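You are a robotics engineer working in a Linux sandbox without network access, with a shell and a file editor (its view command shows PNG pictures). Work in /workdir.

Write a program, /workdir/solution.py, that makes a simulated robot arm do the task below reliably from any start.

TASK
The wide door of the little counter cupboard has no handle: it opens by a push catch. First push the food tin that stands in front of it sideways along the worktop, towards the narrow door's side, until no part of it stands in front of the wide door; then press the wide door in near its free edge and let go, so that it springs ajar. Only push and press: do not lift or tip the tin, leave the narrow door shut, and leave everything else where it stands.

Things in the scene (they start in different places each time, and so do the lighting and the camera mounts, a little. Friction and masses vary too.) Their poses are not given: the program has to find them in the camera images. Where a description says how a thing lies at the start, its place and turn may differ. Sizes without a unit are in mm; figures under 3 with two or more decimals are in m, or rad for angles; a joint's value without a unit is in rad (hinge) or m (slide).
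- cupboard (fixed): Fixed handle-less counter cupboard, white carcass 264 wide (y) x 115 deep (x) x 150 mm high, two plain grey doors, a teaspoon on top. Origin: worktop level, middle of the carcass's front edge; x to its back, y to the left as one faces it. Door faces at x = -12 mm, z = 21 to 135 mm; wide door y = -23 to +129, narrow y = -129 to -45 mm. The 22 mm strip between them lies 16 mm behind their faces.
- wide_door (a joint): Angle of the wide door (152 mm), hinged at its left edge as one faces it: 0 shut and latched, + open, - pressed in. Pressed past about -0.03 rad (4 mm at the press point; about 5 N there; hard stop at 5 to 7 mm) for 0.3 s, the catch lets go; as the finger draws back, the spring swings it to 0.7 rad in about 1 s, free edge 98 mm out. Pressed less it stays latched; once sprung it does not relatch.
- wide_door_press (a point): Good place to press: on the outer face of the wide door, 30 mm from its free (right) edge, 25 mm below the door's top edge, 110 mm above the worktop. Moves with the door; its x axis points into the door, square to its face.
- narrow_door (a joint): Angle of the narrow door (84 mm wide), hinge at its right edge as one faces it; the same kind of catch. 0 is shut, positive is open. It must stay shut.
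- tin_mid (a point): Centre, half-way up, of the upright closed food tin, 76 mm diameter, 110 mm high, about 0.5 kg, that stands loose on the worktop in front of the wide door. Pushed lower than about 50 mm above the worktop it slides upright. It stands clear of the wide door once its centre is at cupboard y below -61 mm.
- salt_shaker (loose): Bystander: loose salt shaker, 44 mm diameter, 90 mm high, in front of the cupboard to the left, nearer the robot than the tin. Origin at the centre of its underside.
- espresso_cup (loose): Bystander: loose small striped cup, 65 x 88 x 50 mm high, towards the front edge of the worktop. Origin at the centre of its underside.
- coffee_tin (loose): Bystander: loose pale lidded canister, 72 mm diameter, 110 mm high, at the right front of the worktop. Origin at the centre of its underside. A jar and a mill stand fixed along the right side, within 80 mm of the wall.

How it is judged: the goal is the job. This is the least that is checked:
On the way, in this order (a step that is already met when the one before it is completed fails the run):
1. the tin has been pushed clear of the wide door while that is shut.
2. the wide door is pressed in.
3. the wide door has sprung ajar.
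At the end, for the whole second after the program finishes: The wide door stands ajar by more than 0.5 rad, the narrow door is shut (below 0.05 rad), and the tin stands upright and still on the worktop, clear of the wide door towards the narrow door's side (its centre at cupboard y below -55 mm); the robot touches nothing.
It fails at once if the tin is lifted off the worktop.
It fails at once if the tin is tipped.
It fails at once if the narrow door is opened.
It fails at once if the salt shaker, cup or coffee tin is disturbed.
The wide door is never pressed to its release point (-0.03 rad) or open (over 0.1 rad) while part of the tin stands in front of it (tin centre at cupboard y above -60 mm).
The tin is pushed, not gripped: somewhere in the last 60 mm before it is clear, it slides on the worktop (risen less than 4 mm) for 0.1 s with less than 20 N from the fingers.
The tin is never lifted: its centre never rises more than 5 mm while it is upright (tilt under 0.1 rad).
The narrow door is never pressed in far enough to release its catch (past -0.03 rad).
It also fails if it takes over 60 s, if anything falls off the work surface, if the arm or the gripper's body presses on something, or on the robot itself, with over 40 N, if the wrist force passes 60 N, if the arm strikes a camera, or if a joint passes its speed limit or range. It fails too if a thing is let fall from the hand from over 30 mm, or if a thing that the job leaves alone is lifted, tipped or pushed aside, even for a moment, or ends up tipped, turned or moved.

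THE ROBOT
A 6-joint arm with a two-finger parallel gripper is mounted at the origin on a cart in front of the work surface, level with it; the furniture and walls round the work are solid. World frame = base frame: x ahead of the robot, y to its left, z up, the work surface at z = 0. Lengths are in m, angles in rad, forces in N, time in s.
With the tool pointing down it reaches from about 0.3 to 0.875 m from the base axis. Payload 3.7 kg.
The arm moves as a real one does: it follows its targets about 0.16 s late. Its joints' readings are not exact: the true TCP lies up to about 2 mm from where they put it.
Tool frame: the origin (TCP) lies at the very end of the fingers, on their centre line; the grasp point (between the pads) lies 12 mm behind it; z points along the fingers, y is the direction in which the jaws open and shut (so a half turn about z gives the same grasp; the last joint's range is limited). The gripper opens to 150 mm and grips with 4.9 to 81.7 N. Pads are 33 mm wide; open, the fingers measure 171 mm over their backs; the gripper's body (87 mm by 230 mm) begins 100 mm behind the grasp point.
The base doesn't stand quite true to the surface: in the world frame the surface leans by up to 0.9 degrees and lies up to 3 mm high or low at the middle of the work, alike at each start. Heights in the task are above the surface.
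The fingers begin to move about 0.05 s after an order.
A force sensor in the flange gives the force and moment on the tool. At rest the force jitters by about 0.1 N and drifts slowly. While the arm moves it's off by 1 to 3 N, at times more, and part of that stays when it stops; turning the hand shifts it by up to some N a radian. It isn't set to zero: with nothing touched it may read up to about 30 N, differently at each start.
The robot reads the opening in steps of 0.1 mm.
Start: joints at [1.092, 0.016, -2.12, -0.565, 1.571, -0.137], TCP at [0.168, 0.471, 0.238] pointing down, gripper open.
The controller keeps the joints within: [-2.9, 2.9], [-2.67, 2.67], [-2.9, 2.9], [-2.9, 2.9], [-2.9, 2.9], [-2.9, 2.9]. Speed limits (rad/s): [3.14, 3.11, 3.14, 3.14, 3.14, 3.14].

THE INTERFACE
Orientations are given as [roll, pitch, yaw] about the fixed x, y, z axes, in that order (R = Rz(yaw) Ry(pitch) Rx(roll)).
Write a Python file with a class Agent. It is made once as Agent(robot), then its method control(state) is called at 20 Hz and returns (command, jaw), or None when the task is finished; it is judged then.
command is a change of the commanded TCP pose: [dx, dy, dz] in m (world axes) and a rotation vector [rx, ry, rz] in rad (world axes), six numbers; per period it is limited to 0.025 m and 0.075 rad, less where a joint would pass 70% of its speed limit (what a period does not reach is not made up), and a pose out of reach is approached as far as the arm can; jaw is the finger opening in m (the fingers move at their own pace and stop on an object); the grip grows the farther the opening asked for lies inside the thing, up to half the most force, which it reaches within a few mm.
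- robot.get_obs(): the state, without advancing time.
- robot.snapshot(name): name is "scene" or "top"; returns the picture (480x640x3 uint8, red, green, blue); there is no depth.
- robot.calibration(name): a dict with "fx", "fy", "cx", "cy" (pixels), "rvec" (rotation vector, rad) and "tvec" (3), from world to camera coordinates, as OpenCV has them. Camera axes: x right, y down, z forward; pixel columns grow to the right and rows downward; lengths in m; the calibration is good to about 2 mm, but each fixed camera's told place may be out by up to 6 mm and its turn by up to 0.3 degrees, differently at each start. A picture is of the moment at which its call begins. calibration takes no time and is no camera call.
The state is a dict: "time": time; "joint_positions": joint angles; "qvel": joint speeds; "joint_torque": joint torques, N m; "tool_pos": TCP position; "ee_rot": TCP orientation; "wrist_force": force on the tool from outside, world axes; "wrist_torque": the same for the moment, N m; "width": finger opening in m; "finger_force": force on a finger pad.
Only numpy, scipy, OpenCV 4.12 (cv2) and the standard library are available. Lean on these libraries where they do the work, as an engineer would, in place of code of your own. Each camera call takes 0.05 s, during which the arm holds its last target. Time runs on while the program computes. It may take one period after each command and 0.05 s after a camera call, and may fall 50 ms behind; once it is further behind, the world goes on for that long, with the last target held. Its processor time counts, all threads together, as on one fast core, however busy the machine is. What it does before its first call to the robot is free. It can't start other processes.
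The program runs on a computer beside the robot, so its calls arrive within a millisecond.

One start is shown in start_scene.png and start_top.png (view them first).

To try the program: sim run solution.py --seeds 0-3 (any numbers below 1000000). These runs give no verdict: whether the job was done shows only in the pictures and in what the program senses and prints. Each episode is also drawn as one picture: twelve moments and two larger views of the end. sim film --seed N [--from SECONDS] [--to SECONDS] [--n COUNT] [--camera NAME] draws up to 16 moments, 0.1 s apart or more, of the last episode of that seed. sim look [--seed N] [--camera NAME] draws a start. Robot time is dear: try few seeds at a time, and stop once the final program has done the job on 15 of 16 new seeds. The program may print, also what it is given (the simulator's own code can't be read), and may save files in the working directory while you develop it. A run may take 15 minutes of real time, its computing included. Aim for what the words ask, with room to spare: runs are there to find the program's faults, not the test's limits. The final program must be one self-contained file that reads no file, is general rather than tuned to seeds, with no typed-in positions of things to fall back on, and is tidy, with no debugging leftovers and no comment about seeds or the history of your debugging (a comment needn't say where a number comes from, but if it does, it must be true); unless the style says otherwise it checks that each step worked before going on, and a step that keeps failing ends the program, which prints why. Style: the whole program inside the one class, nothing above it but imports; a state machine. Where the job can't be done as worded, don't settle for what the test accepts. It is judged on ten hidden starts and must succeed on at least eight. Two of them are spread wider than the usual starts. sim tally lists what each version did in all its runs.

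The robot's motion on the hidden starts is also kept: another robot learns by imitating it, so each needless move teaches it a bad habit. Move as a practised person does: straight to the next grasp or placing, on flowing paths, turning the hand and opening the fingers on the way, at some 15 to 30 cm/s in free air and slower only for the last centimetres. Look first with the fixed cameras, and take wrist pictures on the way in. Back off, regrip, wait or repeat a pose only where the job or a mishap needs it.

View /workdir/start_scene.png

View /workdir/start_top.png

```bash
cd /workdir; ls -la; sim --help; sim run --help; sim look --help; sim film --help; python3 -c "import cv2,scipy,numpy;print(cv2.__version__,scipy.__version__,numpy.__version__)"; nproc
```

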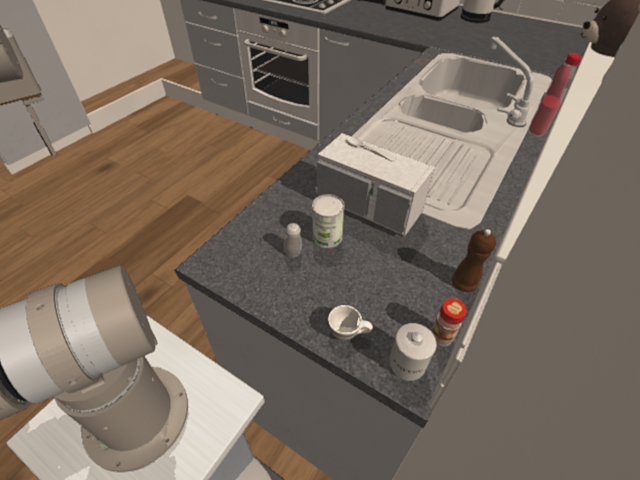

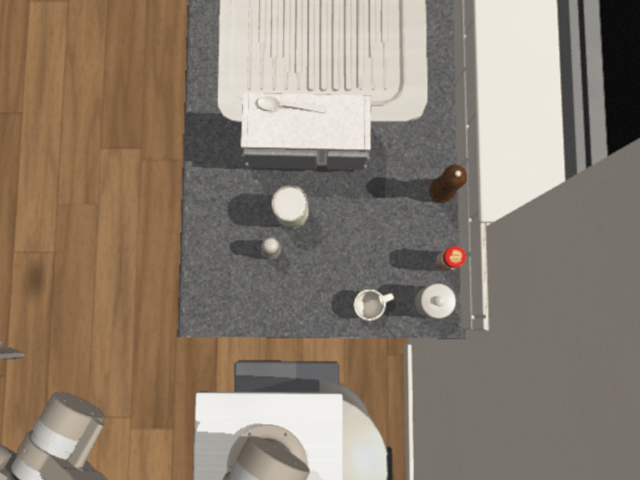

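```text
total 792
drwxr-xr-x  3 agent agent   4096 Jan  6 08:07 .
drwxr-xr-x 23 root  root    4096 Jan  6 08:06 ..
drwxr-xr-x  2 agent agent   4096 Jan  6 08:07 pics
-rw-r--r--  1 agent agent 385226 Jan  1  1970 start_scene.png
-rw-r--r--  1 agent agent 407828 Jan  1  1970 start_top.png
usage: sim [-h] {run,look,film,tally} ...

positional arguments:
  {run,look,film,tally}

options:
  -h, --help            show this help message and exit
usage: sim run [-h] [--seeds SEEDS] [--film] program

positional arguments:
  program

options:
  -h, --help     show this help message and exit
  --seeds SEEDS
  --film
usage: sim look [-h] [--seed SEED] [--camera CAMERA]

options:
  -h, --help       show this help message and exit
  --seed SEED
  --camera CAMERA
usage: sim film [-h] [--seed SEED] [--from START] [--to STOP] [--n N]
                [--camera CAMERA]

options:
  -h, --help       show this help message and exit
  --seed SEED
  --from START
  --to STOP
  --n N
  --camera CAMERA
4.12.0 1.16.1 2.3.5
4
```

```bash
cd /workdir; ls pics; for s in 0 1; do sim look --seed $s; done; sim look --seed 2 --camera top; ls pics; sim tally
```

```text
picture: /workdir/pics/look_1.png
picture: /workdir/pics/look_2.png
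picture: /workdir/pics/look_3.png
look_1.png
look_2.png
look_3.png
no runs yet
```

View /workdir/pics/look_1.png

View /workdir/pics/look_3.png

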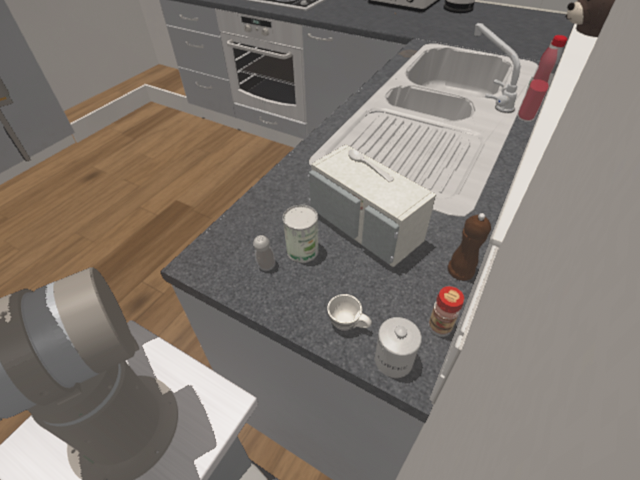

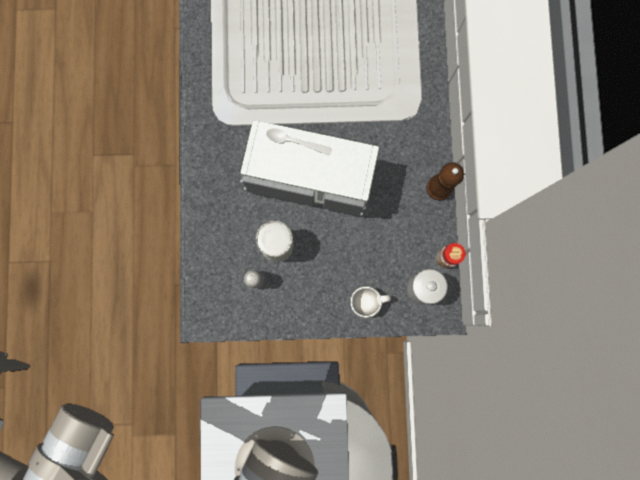

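```bash
cd /workdir; mkdir -p dev/data; cat > dev/capture.py <<'E'
import numpy as np, pickle, os, time
class Agent:
    def __init__(self, robot):
        self.r = robot
    def control(self, s):
        d = {n: (self.r.snapshot(n), self.r.calibration(n)) for n in ("scene", "top")}
        d["state"] = s
        k = len(os.listdir("/workdir/dev/data"))
        pickle.dump(d, open("/workdir/dev/data/c%02d_%d.pkl" % (k, time.time_ns()%100000), "wb"))
        print(k, d["scene"][1], d["top"][1], s, dir(self.r))
        return None
E
sim run dev/capture.py --seeds 0-1; ls dev/data pics
```

```text
seed 0: ran (1.4 s)
  peaks (forces smoothed over 0.04 s; joint_speed as a share of its limit): {'wrist_N': 0.03, 'joint_speed': 0.0}
  printed:
    1 {'fx': 392.2197734570326, 'fy': 392.2197734570326, 'cx': 318.877805265881, 'cy': 235.00282525401505, 'rvec': array([ 2.09231759, -1.2196059 ,  0.46657985]), 'tvec': array([-0.3206536 ,  0.32110505,  0.65643554])} {'fx': 635.7300760632847, 'fy': 635.7300760632847, 'cx': 307.70459663131174, 'cy': 241.7013025038354, 'rvec': array([ 2.15169187, -2.14624345,  0.1469521 ]), 'tvec': array([-0.07311241,  0.50221709,  1.33902432])} {'time': 0.0, 'joint_positions': array([ 1.09218054,  0.0161664 , -2.12043493, -0.56427148,  1.57079865,
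           -0.1368438 ]), 'qvel': array([ 1.08786946e-03, -2.83213195e-03, -1.42716662e-03, -1.73173598e-04,
           -1.89974167e-03, -7.88707552e-06]), 'joint_torque': array([ 1.45197735e-01, -2.10847893e+01,  1.67389090e+01, -4.77862370e+00,
           -8.34093697e-04,  1.02662808e-02]), 'tool_pos': array([0.16732603, 0.47059895, 0.23789324]), 'ee_rot': array([-3.14138115e+00,  1.51887757e-03,  1.22902451e+00]), 'wrist_force': array([ 3.31058948,  5.8808236 , -9.8196238 ]), 'wrist_torque': array([ 0.14560336, -0.19060935, -0.06416879]), 'finger_force': 0.0, 'width': 0.15004299999999998} ['IKError', '__class__', '__delattr__', '__dict__', '__dir__', '__doc__', '__eq__', '__format__', '__ge__', '__getattribute__', '__getstate__', '__gt__', '__hash__', '__init__', '__init_subclass__', '__le__', '__lt__', '__module__', '__ne__', '__new__', '__reduce__', '__reduce_ex__', '__repr__', '__setattr__', '__sizeof__', '__str__', '__subclasshook__', '__weakref__', 'calibration', 'get_obs', 'snapshot']
seed 1: ran (1.4 s)
  peaks (forces smoothed over 0.04 s; joint_speed as a share of its limit): {'wrist_N': 0.03, 'joint_speed': 0.0}
  printed:
    0 {'fx': 392.2197734570326, 'fy': 392.2197734570326, 'cx': 318.877805265881, 'cy': 235.00282525401505, 'rvec': array([ 2.09759801, -1.19024328,  0.48992185]), 'tvec': array([-0.32397036,  0.34081598,  0.63596813])} {'fx': 635.7300760632847, 'fy': 635.7300760632847, 'cx': 307.70459663131174, 'cy': 241.7013025038354, 'rvec': array([ 2.14294848, -2.184463  ,  0.12527117]), 'tvec': array([-0.08031879,  0.47019972,  1.34610448])} {'time': 0.0, 'joint_positions': array([ 1.09220086,  0.01618502, -2.12046327, -0.5642917 ,  1.57080439,
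           -0.13679006]), 'qvel': array([-0.00030345, -0.00185135, -0.00113042,  0.00058045,  0.00197187,
            0.00174764]), 'joint_torque': array([  0.15068799, -21.1179888 ,  16.75143962,  -4.77486381,
             0.027143  ,   0.02371589]), 'tool_pos': array([0.16731142, 0.47059608, 0.23787449]), 'ee_rot': array([-3.14137190e+00,  1.54458861e-03,  1.22899109e+00]), 'wrist_force': array([ 0.74255173, -5.9501124 , -2.54139756]), 'wrist_torque': array([-0.05617543,  0.02695924, -0.06562224]), 'finger_force': 0.0, 'width': 0.15004299999999998} ['IKError', '__class__', '__delattr__', '__dict__', '__dir__', '__doc__', '__eq__', '__format__', '__ge__', '__getattribute__', '__getstate__', '__gt__', '__hash__', '__init__', '__init_subclass__', '__le__', '__lt__', '__module__', '__ne__', '__new__', '__reduce__', '__reduce_ex__', '__repr__', '__setattr__', '__sizeof__', '__str__', '__subclasshook__', '__weakref__', 'calibration', 'get_obs', 'snapshot']
2 run
dev/data:
c00_5677.pkl
c01_91620.pkl

pics:
look_1.png
look_2.png
look_3.png
```

```bash
cd /workdir; rm dev/data/*; sed -i 's/print(k, .*/print(k, os.getpid(), d["top"][1]["tvec"])/; s/c%02d_%d.pkl" % (k, time.time_ns()%100000)/c%d.pkl" % time.time_ns()/' dev/capture.py; sim run dev/capture.py --seeds 0-23 | grep -v peaks | grep -v printed > dev/cap.log; cat dev/cap.log | paste - - ; ls dev/data pics
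```

```text
seed 0: ran (1.4 s)	    0 961 [-0.07311241  0.50221709  1.33902432]
seed 1: ran (1.4 s)	    1 967 [-0.08031879  0.47019972  1.34610448]
seed 2: ran (1.4 s)	    2 969 [-0.0693245   0.48898562  1.36718736]
seed 3: ran (1.4 s)	    3 966 [-0.07835264  0.48391859  1.36681106]
seed 4: ran (1.4 s)	    4 981 [-0.07761514  0.50862172  1.32931998]
seed 5: ran (1.4 s)	    5 984 [-0.07781182  0.49395374  1.3600588 ]
seed 6: ran (1.4 s)	    6 1002 [-0.10521441  0.47790637  1.36785583]
seed 7: ran (1.4 s)	    7 1005 [-0.10157073  0.48052835  1.33743062]
seed 8: ran (1.4 s)	    9 1013 [-0.08159043  0.4976816   1.34936482]
seed 9: ran (1.4 s)	    8 1016 [-0.07249424  0.49354268  1.35740554]
seed 10: ran (1.4 s)	    10 1034 [-0.09135439  0.48816538  1.36827047]
seed 11: ran (1.4 s)	    11 1037 [-0.08700674  0.50169764  1.32702187]
seed 12: ran (1.4 s)	    12 1045 [-0.10202396  0.48884614  1.36487238]
seed 13: ran (1.4 s)	    13 1053 [-0.06656819  0.47888656  1.35168595]
seed 14: ran (1.4 s)	    14 1061 [-0.06745856  0.50519241  1.32679749]
seed 15: ran (1.4 s)	    15 1075 [-0.07283314  0.48886395  1.33342828]
seed 16: ran (1.4 s)	    16 1078 [-0.08220334  0.48027656  1.36676518]
seed 17: ran (1.4 s)	    17 1086 [-0.07056302  0.4730743   1.33997829]
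seed 18: ran (1.4 s)	    18 1094 [-0.06544057  0.49196659  1.35706104]
seed 19: ran (1.4 s)	    20 1107 [-0.07471478  0.497871    1.35996352]
seed 20: ran (1.4 s)	    19 1110 [-0.09802109  0.48855141  1.36464792]
seed 21: ran (1.4 s)	    21 1113 [-0.10456779  0.51118919  1.36568121]
seed 22: ran (1.4 s)	    22 1121 [-0.08902193  0.50614847  1.36880202]
seed 23: ran (1.4 s)	    23 1139 [-0.11973889  0.48091     1.36378429]
24 run	
dev/data:
c1799222874389878772.pkl
c1799222874410821593.pkl
c1799222876435011329.pkl
c1799222877323575043.pkl
c1799222878631566572.pkl
c1799222878752025582.pkl
c1799222880863063587.pkl
c1799222882122473964.pkl
c1799222883420029148.pkl
c1799222884154091801.pkl
c1799222885351736646.pkl
c1799222886699283344.pkl
c1799222887533240267.pkl
c1799222888616295351.pkl
c1799222889356809534.pkl
c1799222892190424497.pkl
c1799222892271813308.pkl
c1799222893135102754.pkl
c1799222893721424528.pkl
c1799222896158067259.pkl
c1799222897136310256.pkl
c1799222897530555844.pkl
c1799222898470777225.pkl
c1799222899873180105.pkl

pics:
look_1.png
look_2.png
look_3.png
```

```bash
cd /workdir; cat > dev/mont.py <<'E'
import pickle,glob,numpy as np,cv2,os
fs=sorted(glob.glob('dev/data/c*.pkl'))
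order=list(range(24)); order[8],order[9]=9,8; order[19],order[20]=20,19
for k,f in enumerate(fs): os.rename(f,'dev/data/s%02d.pkl'%order[k])
D=[pickle.load(open(f,'rb')) for f in sorted(glob.glob('dev/data/s*.pkl'))]
for n,(y0,y1,x0,x1) in dict(top=(60,360,170,490),scene=(110,410,190,510)).items():
    ims=[]
    for i,d in enumerate(D):
        im=d[n][0][y0:y1,x0:x1,::-1].copy(); cv2.putText(im,str(i),(3,20),0,.7,(0,255,255),2); ims.append(im)
    cv2.imwrite('dev/m_%s.png'%n,np.vstack([np.hstack(ims[i:i+6]) for i in range(0,24,6)]))
for d in D[:3]:
  for n in('top','scene'):
    c=d[n][1];R=cv2.Rodrigues(c['rvec'])[0];print(n,-R.T@c['tvec'])
E
python3 dev/mont.py
```

View /workdir/dev/m_top.png

View /workdir/dev/m_scene.png

```text
top [ 0.31307205 -0.07442723  1.39534943]
scene [-0.0279974  -0.40535001  0.686835  ]
top [ 0.3128831  -0.08510193  1.39082637]
scene [-0.01184767 -0.38697494  0.689694  ]
top [ 0.2989323  -0.09272818  1.41956158]
scene [-0.03272866 -0.40568025  0.69538972]
```

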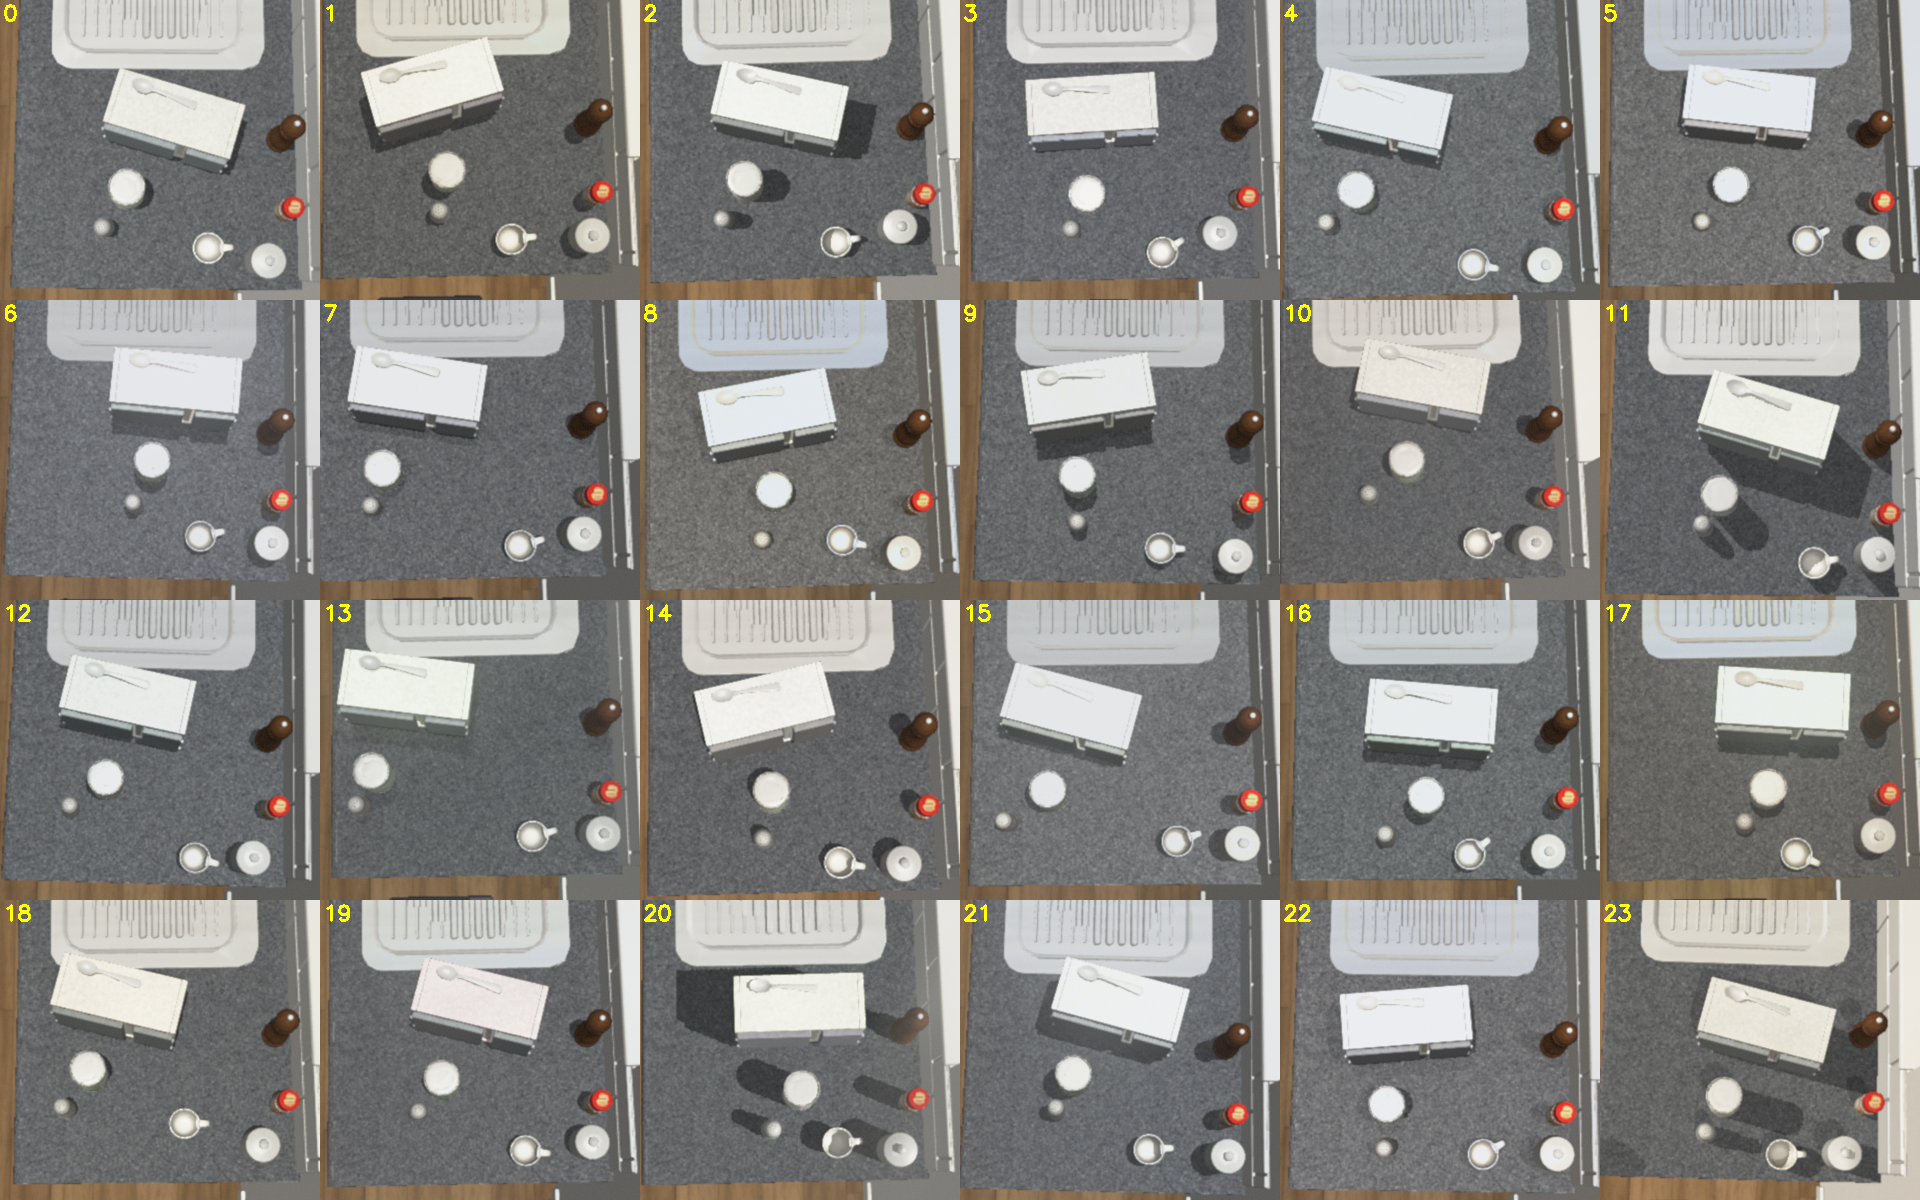

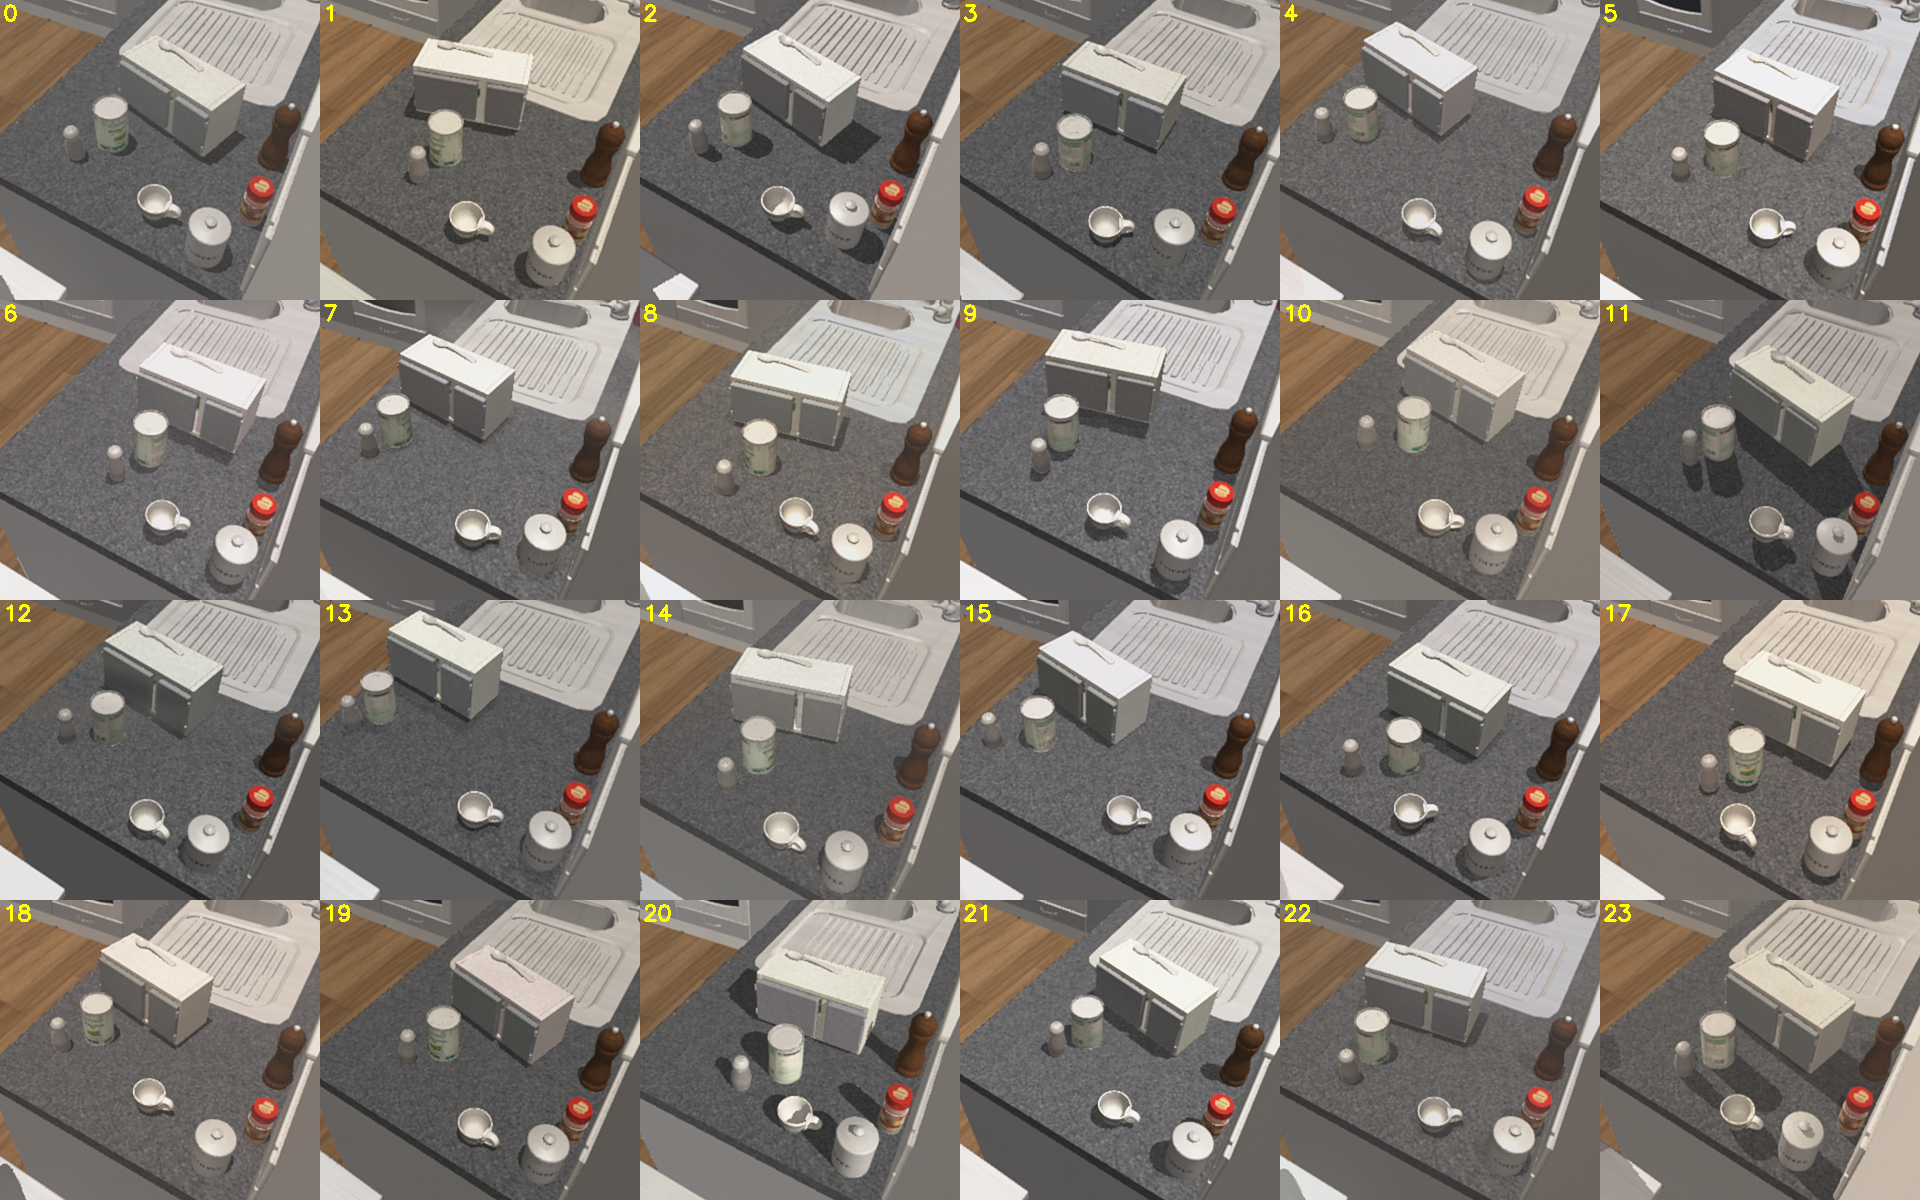

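```bash
cd /workdir; cat > dev/pose.py <<'E'
import numpy as np, pickle
from scipy.spatial.transform import Rotation as Ro
class Agent:
    def __init__(self, robot):
        self.r = robot; self.p=None; self.k=0; self.n=0; self.out=[]; self.log=[]
        D=Ro.from_euler('xyz',[np.pi,0,0])
        Z=lambda a:Ro.from_euler('z',a)
        self.w=[([.33,-.05,.30],Z(.78)*D,.04),([.33,-.05,.30],Z(-.78)*D,.04),
                ([.40,-.05,.35],Z(0)*Ro.from_euler('y',-1.2)*D,.04),([.40,-.05,.35],Z(0)*Ro.from_euler('y',-1.2)*D*Z(-1.57),.0)]
    def control(self, s):
        if self.p is None: self.p=np.array(s['tool_pos']); self.R=Ro.from_euler('xyz',s['ee_rot'])
        self.log.append((s,self.p.copy(),self.R.as_rotvec()))
        if self.k==len(self.w):
            pickle.dump((self.out,self.log),open('/workdir/dev/pose.pkl','wb')); return None
        p,R,j=self.w[self.k]
        d=np.array(p)-self.p; r=(R*self.R.inv()).as_rotvec()
        n=max(np.linalg.norm(d)/.012,np.linalg.norm(r)/.04,1)
        d/=n;r/=n; self.p+=d; self.R=Ro.from_rotvec(r)*self.R
        if n==1:
            self.n+=1
            if self.n>12:
                self.out.append(dict(state=s,**{c:(self.r.snapshot(c),self.r.calibration(c)) for c in('scene','top')})); self.k+=1; self.n=0
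                print(s['time'],s['tool_pos'],s['joint_positions'],s['wrist_force'])
        return np.r_[d,r],j
E
sim run dev/pose.py --seeds 3; python3 -c "
import pickle,cv2,numpy as np
o,l=pickle.load(open('dev/pose.pkl','rb'))
cv2.imwrite('dev/p.png',np.vstack([np.hstack([d[c][0][...,::-1] for d in o[i:i+2] for c in ('scene','top')][:4]) for i in (0,2)]))
"
```

View /workdir/dev/p.png

```text
seed 3: ran (12.2 s)
  peaks (forces smoothed over 0.04 s; joint_speed as a share of its limit): {'wrist_N': 1.7, 'joint_speed': 0.61}
  printed:
    2.85 [ 0.33000079 -0.04879112  0.30066398] [-0.35380659 -0.524936   -2.27146449 -0.17705169  1.57208521 -1.1354385 ] [ 2.94716963 -0.33089698  0.03069916]
    5.55 [ 0.33033039 -0.04957299  0.30069888] [-0.35399716 -0.52334077 -2.27091915 -0.17829436  1.57007293  0.42596771] [ 2.68163438 -1.72603571 -0.39139372]
    8.05 [ 0.40142751 -0.06915491  0.44308185] [-0.86319032 -0.46985613 -2.89884112 -1.76723305  2.33692144 -0.48745679] [ 2.59876337 -1.53934408  0.75013926]
    10.75 [ 0.40608643 -0.07574864  0.46920244] [-0.74611478 -0.30818867 -2.89902377 -2.09544325  2.15140997 -1.89692   ] [ 1.86968856  0.25534108 -0.25065799]
seed 3 drawn, picture: /workdir/pics/film_27_3.png
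1 run
```

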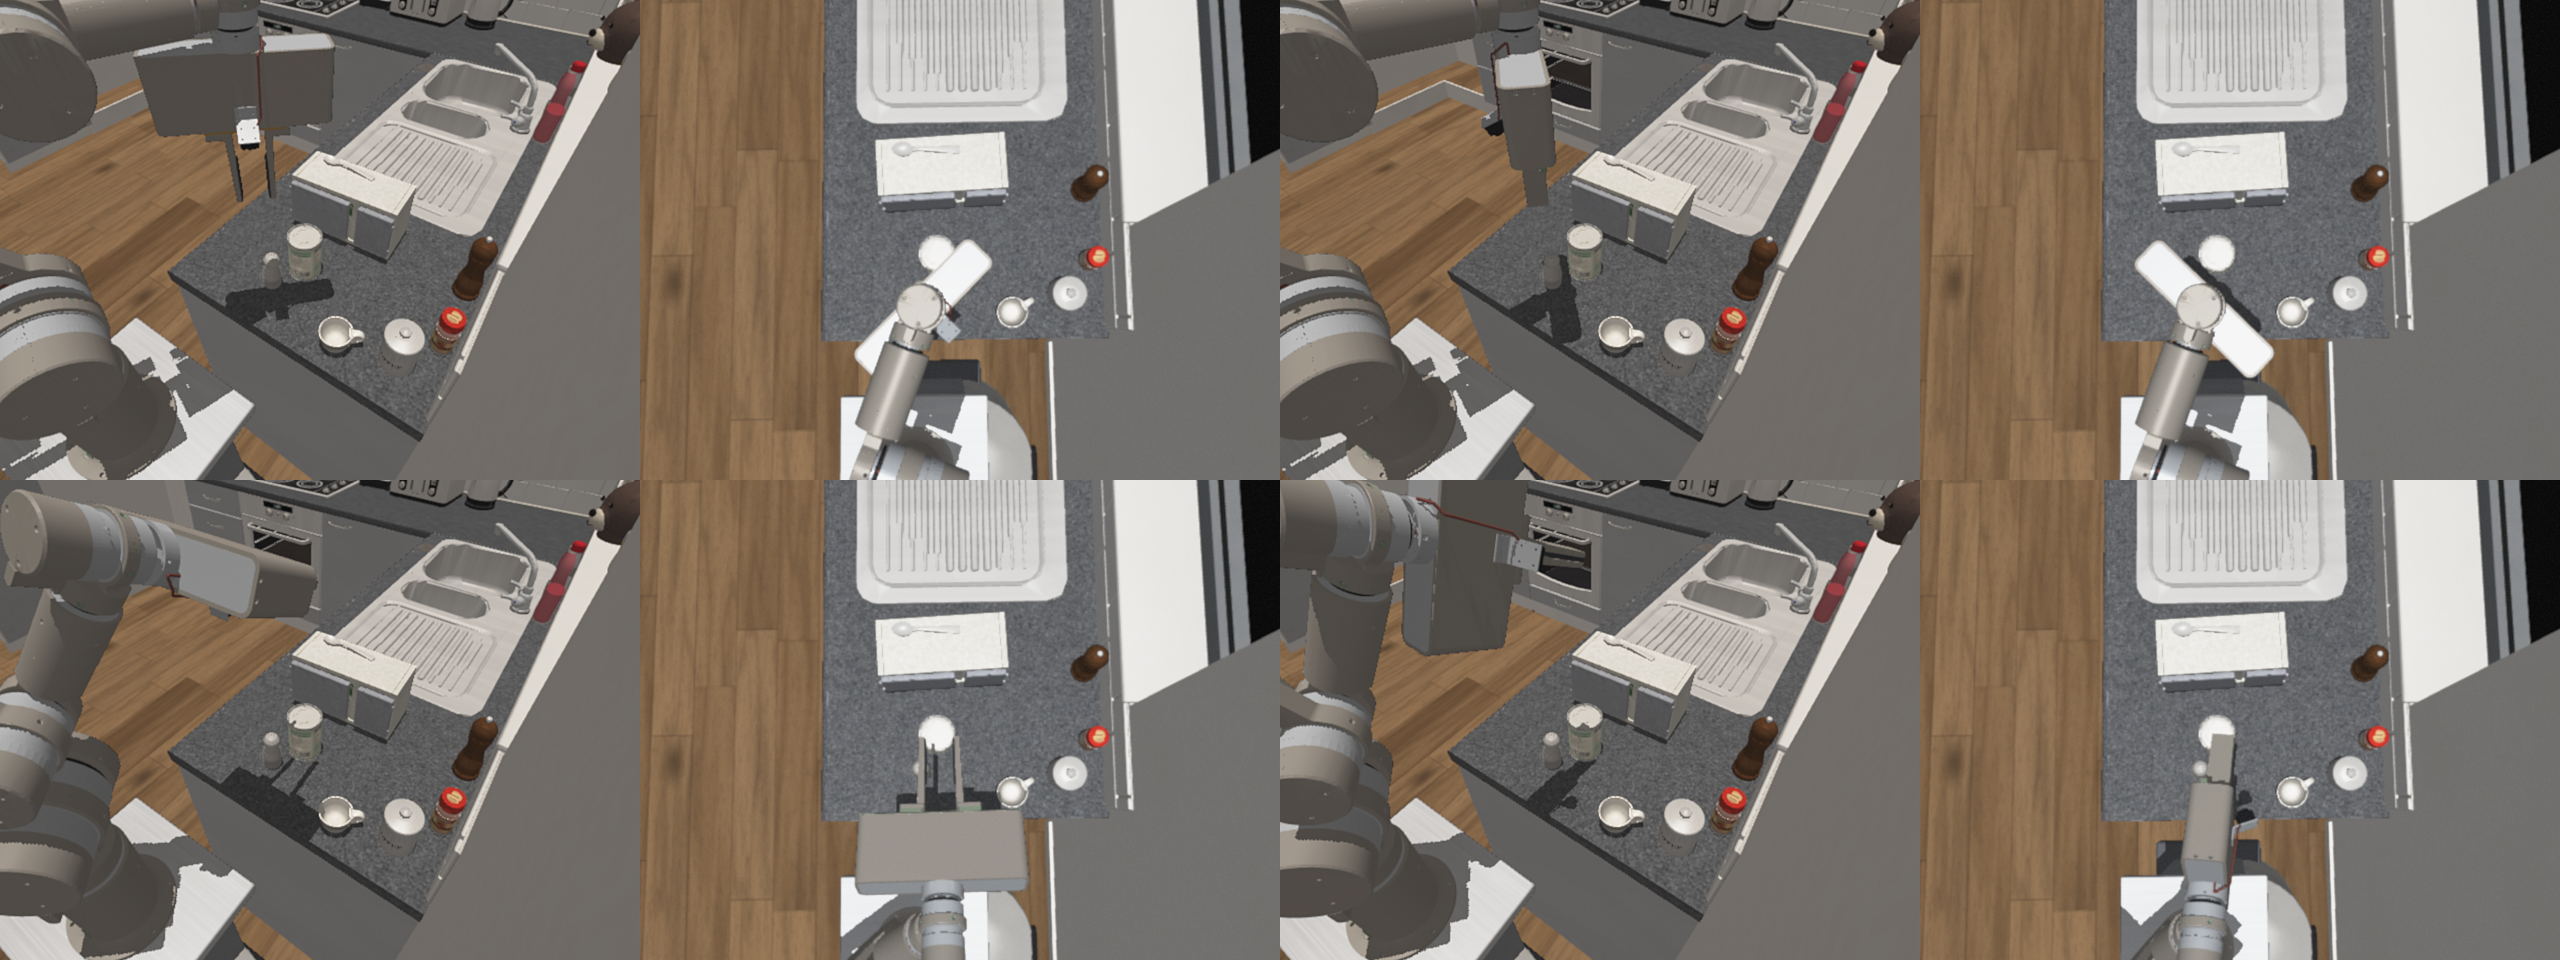

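```bash
cd /workdir; cat > dev/grip.py <<'E'
import pickle,cv2,numpy as np
from scipy.spatial.transform import Rotation as Ro
from scipy.optimize import least_squares
o,l=pickle.load(open('dev/pose.pkl','rb'))
def view(d,cam,ax):
    s=d['state'];R=Ro.from_euler('xyz',s['ee_rot']).as_matrix();p=s['tool_pos'];im,c=d[cam]
    u,v=np.meshgrid(np.arange(-280,280)*.0005,np.arange(-600,60)*.0005)
    P=p+u[...,None]*R[:,ax]+v[...,None]*R[:,2]
    X=P@cv2.Rodrigues(c['rvec'])[0].T+c['tvec']
    r=cv2.remap(im,(X[...,0]/X[...,2]*c['fx']+c['cx']).astype('f'),(X[...,1]/X[...,2]*c['fy']+c['cy']).astype('f'),cv2.INTER_CUBIC)[...,::-1].copy()
    for a in range(0,660,40):
        for b in range(0,560,40): cv2.circle(r,(b,a),1,(0,255,255) if a!=600 and b!=280 else (0,0,255),-1)
    return r
cv2.imwrite('dev/p.png',np.hstack([view(o[0],'scene',1),view(o[1],'scene',0),view(o[2],'top',1),view(o[3],'top',0)]))
Q=np.array([s['joint_positions'] for s,_,_ in l]);P=np.array([s['tool_pos'] for s,_,_ in l]);Rr=Ro.from_euler('xyz',[s['ee_rot'] for s,_,_ in l])
import itertools
def fk(q,x,sg):
    R=Ro.from_euler('z',q[:,0]);p=R.apply([0,x[1],x[0]])
    R=R*Ro.from_euler('y',sg[0]*q[:,1]);p=p+R.apply([x[6],0,x[2]])
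    R=R*Ro.from_euler('y',sg[1]*q[:,2]);p=p+R.apply([x[7],0,x[3]])
    R=R*Ro.from_euler('y',sg[2]*q[:,3]);p=p+R.apply([x[8],0,x[4]])
    return p+Rr.apply([0,0,x[5]])
for sg in itertools.product([1,-1],repeat=3):
    r=least_squares(lambda x:(fk(Q,x,sg)-P).ravel(),np.zeros(9));print(sg,r.cost,r.x.round(4))
print(Q[0],Rr[0].as_matrix())
for s,p,r in l[:30:2]:print(s['time'],s['tool_pos'].round(4),p.round(4),s['width'],s['wrist_force'].round(2))
E
python3 dev/grip.py
```

View /workdir/dev/p.png

```text
(1, 1, 1) 0.060505617789954946 [ 0.3903  0.0666 -0.3483 -0.1718  0.1377  0.2842  0.6     0.5836 -0.1383]
(1, 1, -1) 0.08688352473673927 [ 0.2047  0.0685  0.1082 -0.0589  0.2124  0.2752  0.7346  0.2431 -0.0774]
(1, -1, 1) 3.4585552776334094e-30 [0.2746 0.0682 0.4156 0.3268 0.2126 0.2768 0.     0.     0.    ]
(1, -1, -1) 0.1456104531098982 [0.4185 0.0625 0.3906 0.3231 0.009  0.3032 0.2977 0.183  0.0524]
(-1, 1, 1) 0.3071791891945199 [ 0.5828  0.0719 -0.4968 -0.5987  0.1024  0.2595  0.223   0.321   0.1082]
(-1, 1, -1) 0.07182991175964419 [ 1.0895  0.0665 -0.2612 -0.2242 -0.3338  0.2848 -0.1801 -0.2724 -0.1553]
(-1, -1, 1) 0.24425126231657898 [ 0.6625  0.0705  0.4935  0.2466 -0.2058  0.2663  0.6399  0.3883  0.0921]
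(-1, -1, -1) 0.18970554218199195 [ 0.818   0.0707  0.0169 -0.2159 -0.0736  0.2652  0.8058  0.5892 -0.243 ]
[ 1.0922085   0.01618206 -2.12047049 -0.56427568  1.57083173 -0.13680077] [[ 3.35170748e-01  9.42157096e-01 -7.59312626e-04]
 [ 9.42156109e-01 -3.35171514e-01 -1.38666186e-03]
 [-1.56095327e-03 -2.50622536e-04 -9.99998750e-01]]
0.0 [0.1673 0.4706 0.2379] [0.1673 0.4706 0.2379] 0.15004299999999998 [2.88 0.22 0.72]
0.1 [0.1677 0.4698 0.2383] [0.1744 0.4478 0.2406] 0.146169 [2.03 1.38 0.08]
0.2 [0.1715 0.4579 0.2396] [0.1815 0.4251 0.2433] 0.130822 [2.54 1.11 2.09]
0.3 [0.1778 0.4376 0.2422] [0.1886 0.4023 0.246 ] 0.11338899999999999 [ 1.76  1.32 -1.47]
0.4 [0.185  0.4156 0.2454] [0.1958 0.3796 0.2487] 0.09580699999999999 [ 2.52  0.65 -0.03]
0.5 [0.1922 0.393  0.2483] [0.2029 0.3568 0.2515] 0.07807599999999999 [ 1.69 -1.61  0.72]
0.6 [0.1993 0.3702 0.251 ] [0.21   0.334  0.2542] 0.060344999999999996 [2.28 1.4  0.7 ]
0.7 [0.2065 0.3475 0.2537] [0.2171 0.3113 0.2569] 0.044252999999999994 [3.34 0.81 0.5 ]
0.8 [0.2136 0.3248 0.2564] [0.2242 0.2885 0.2596] 0.040527999999999995 [ 2.59  0.86 -1.35]
0.9 [0.2208 0.302  0.2591] [0.2313 0.2658 0.2623] 0.040081 [ 3.23  1.73 -0.91]
1.0 [0.2279 0.2793 0.2619] [0.2384 0.243  0.265 ] 0.040081 [ 2.65  0.66 -0.43]
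1.1 [0.2351 0.2566 0.2646] [0.2455 0.2202 0.2677] 0.039931999999999995 [ 3.45  0.58 -0.41]
1.2 [0.2422 0.2338 0.2673] [0.2527 0.1975 0.2705] 0.039931999999999995 [ 2.39 -0.22 -0.6 ]
1.3 [0.2494 0.2111 0.27  ] [0.2598 0.1747 0.2732] 0.039931999999999995 [ 2.88 -0.18 -0.06]
1.4 [0.2565 0.1884 0.2727] [0.2669 0.152  0.2759] 0.039931999999999995 [ 3.21 -0.4  -0.2 ]
```

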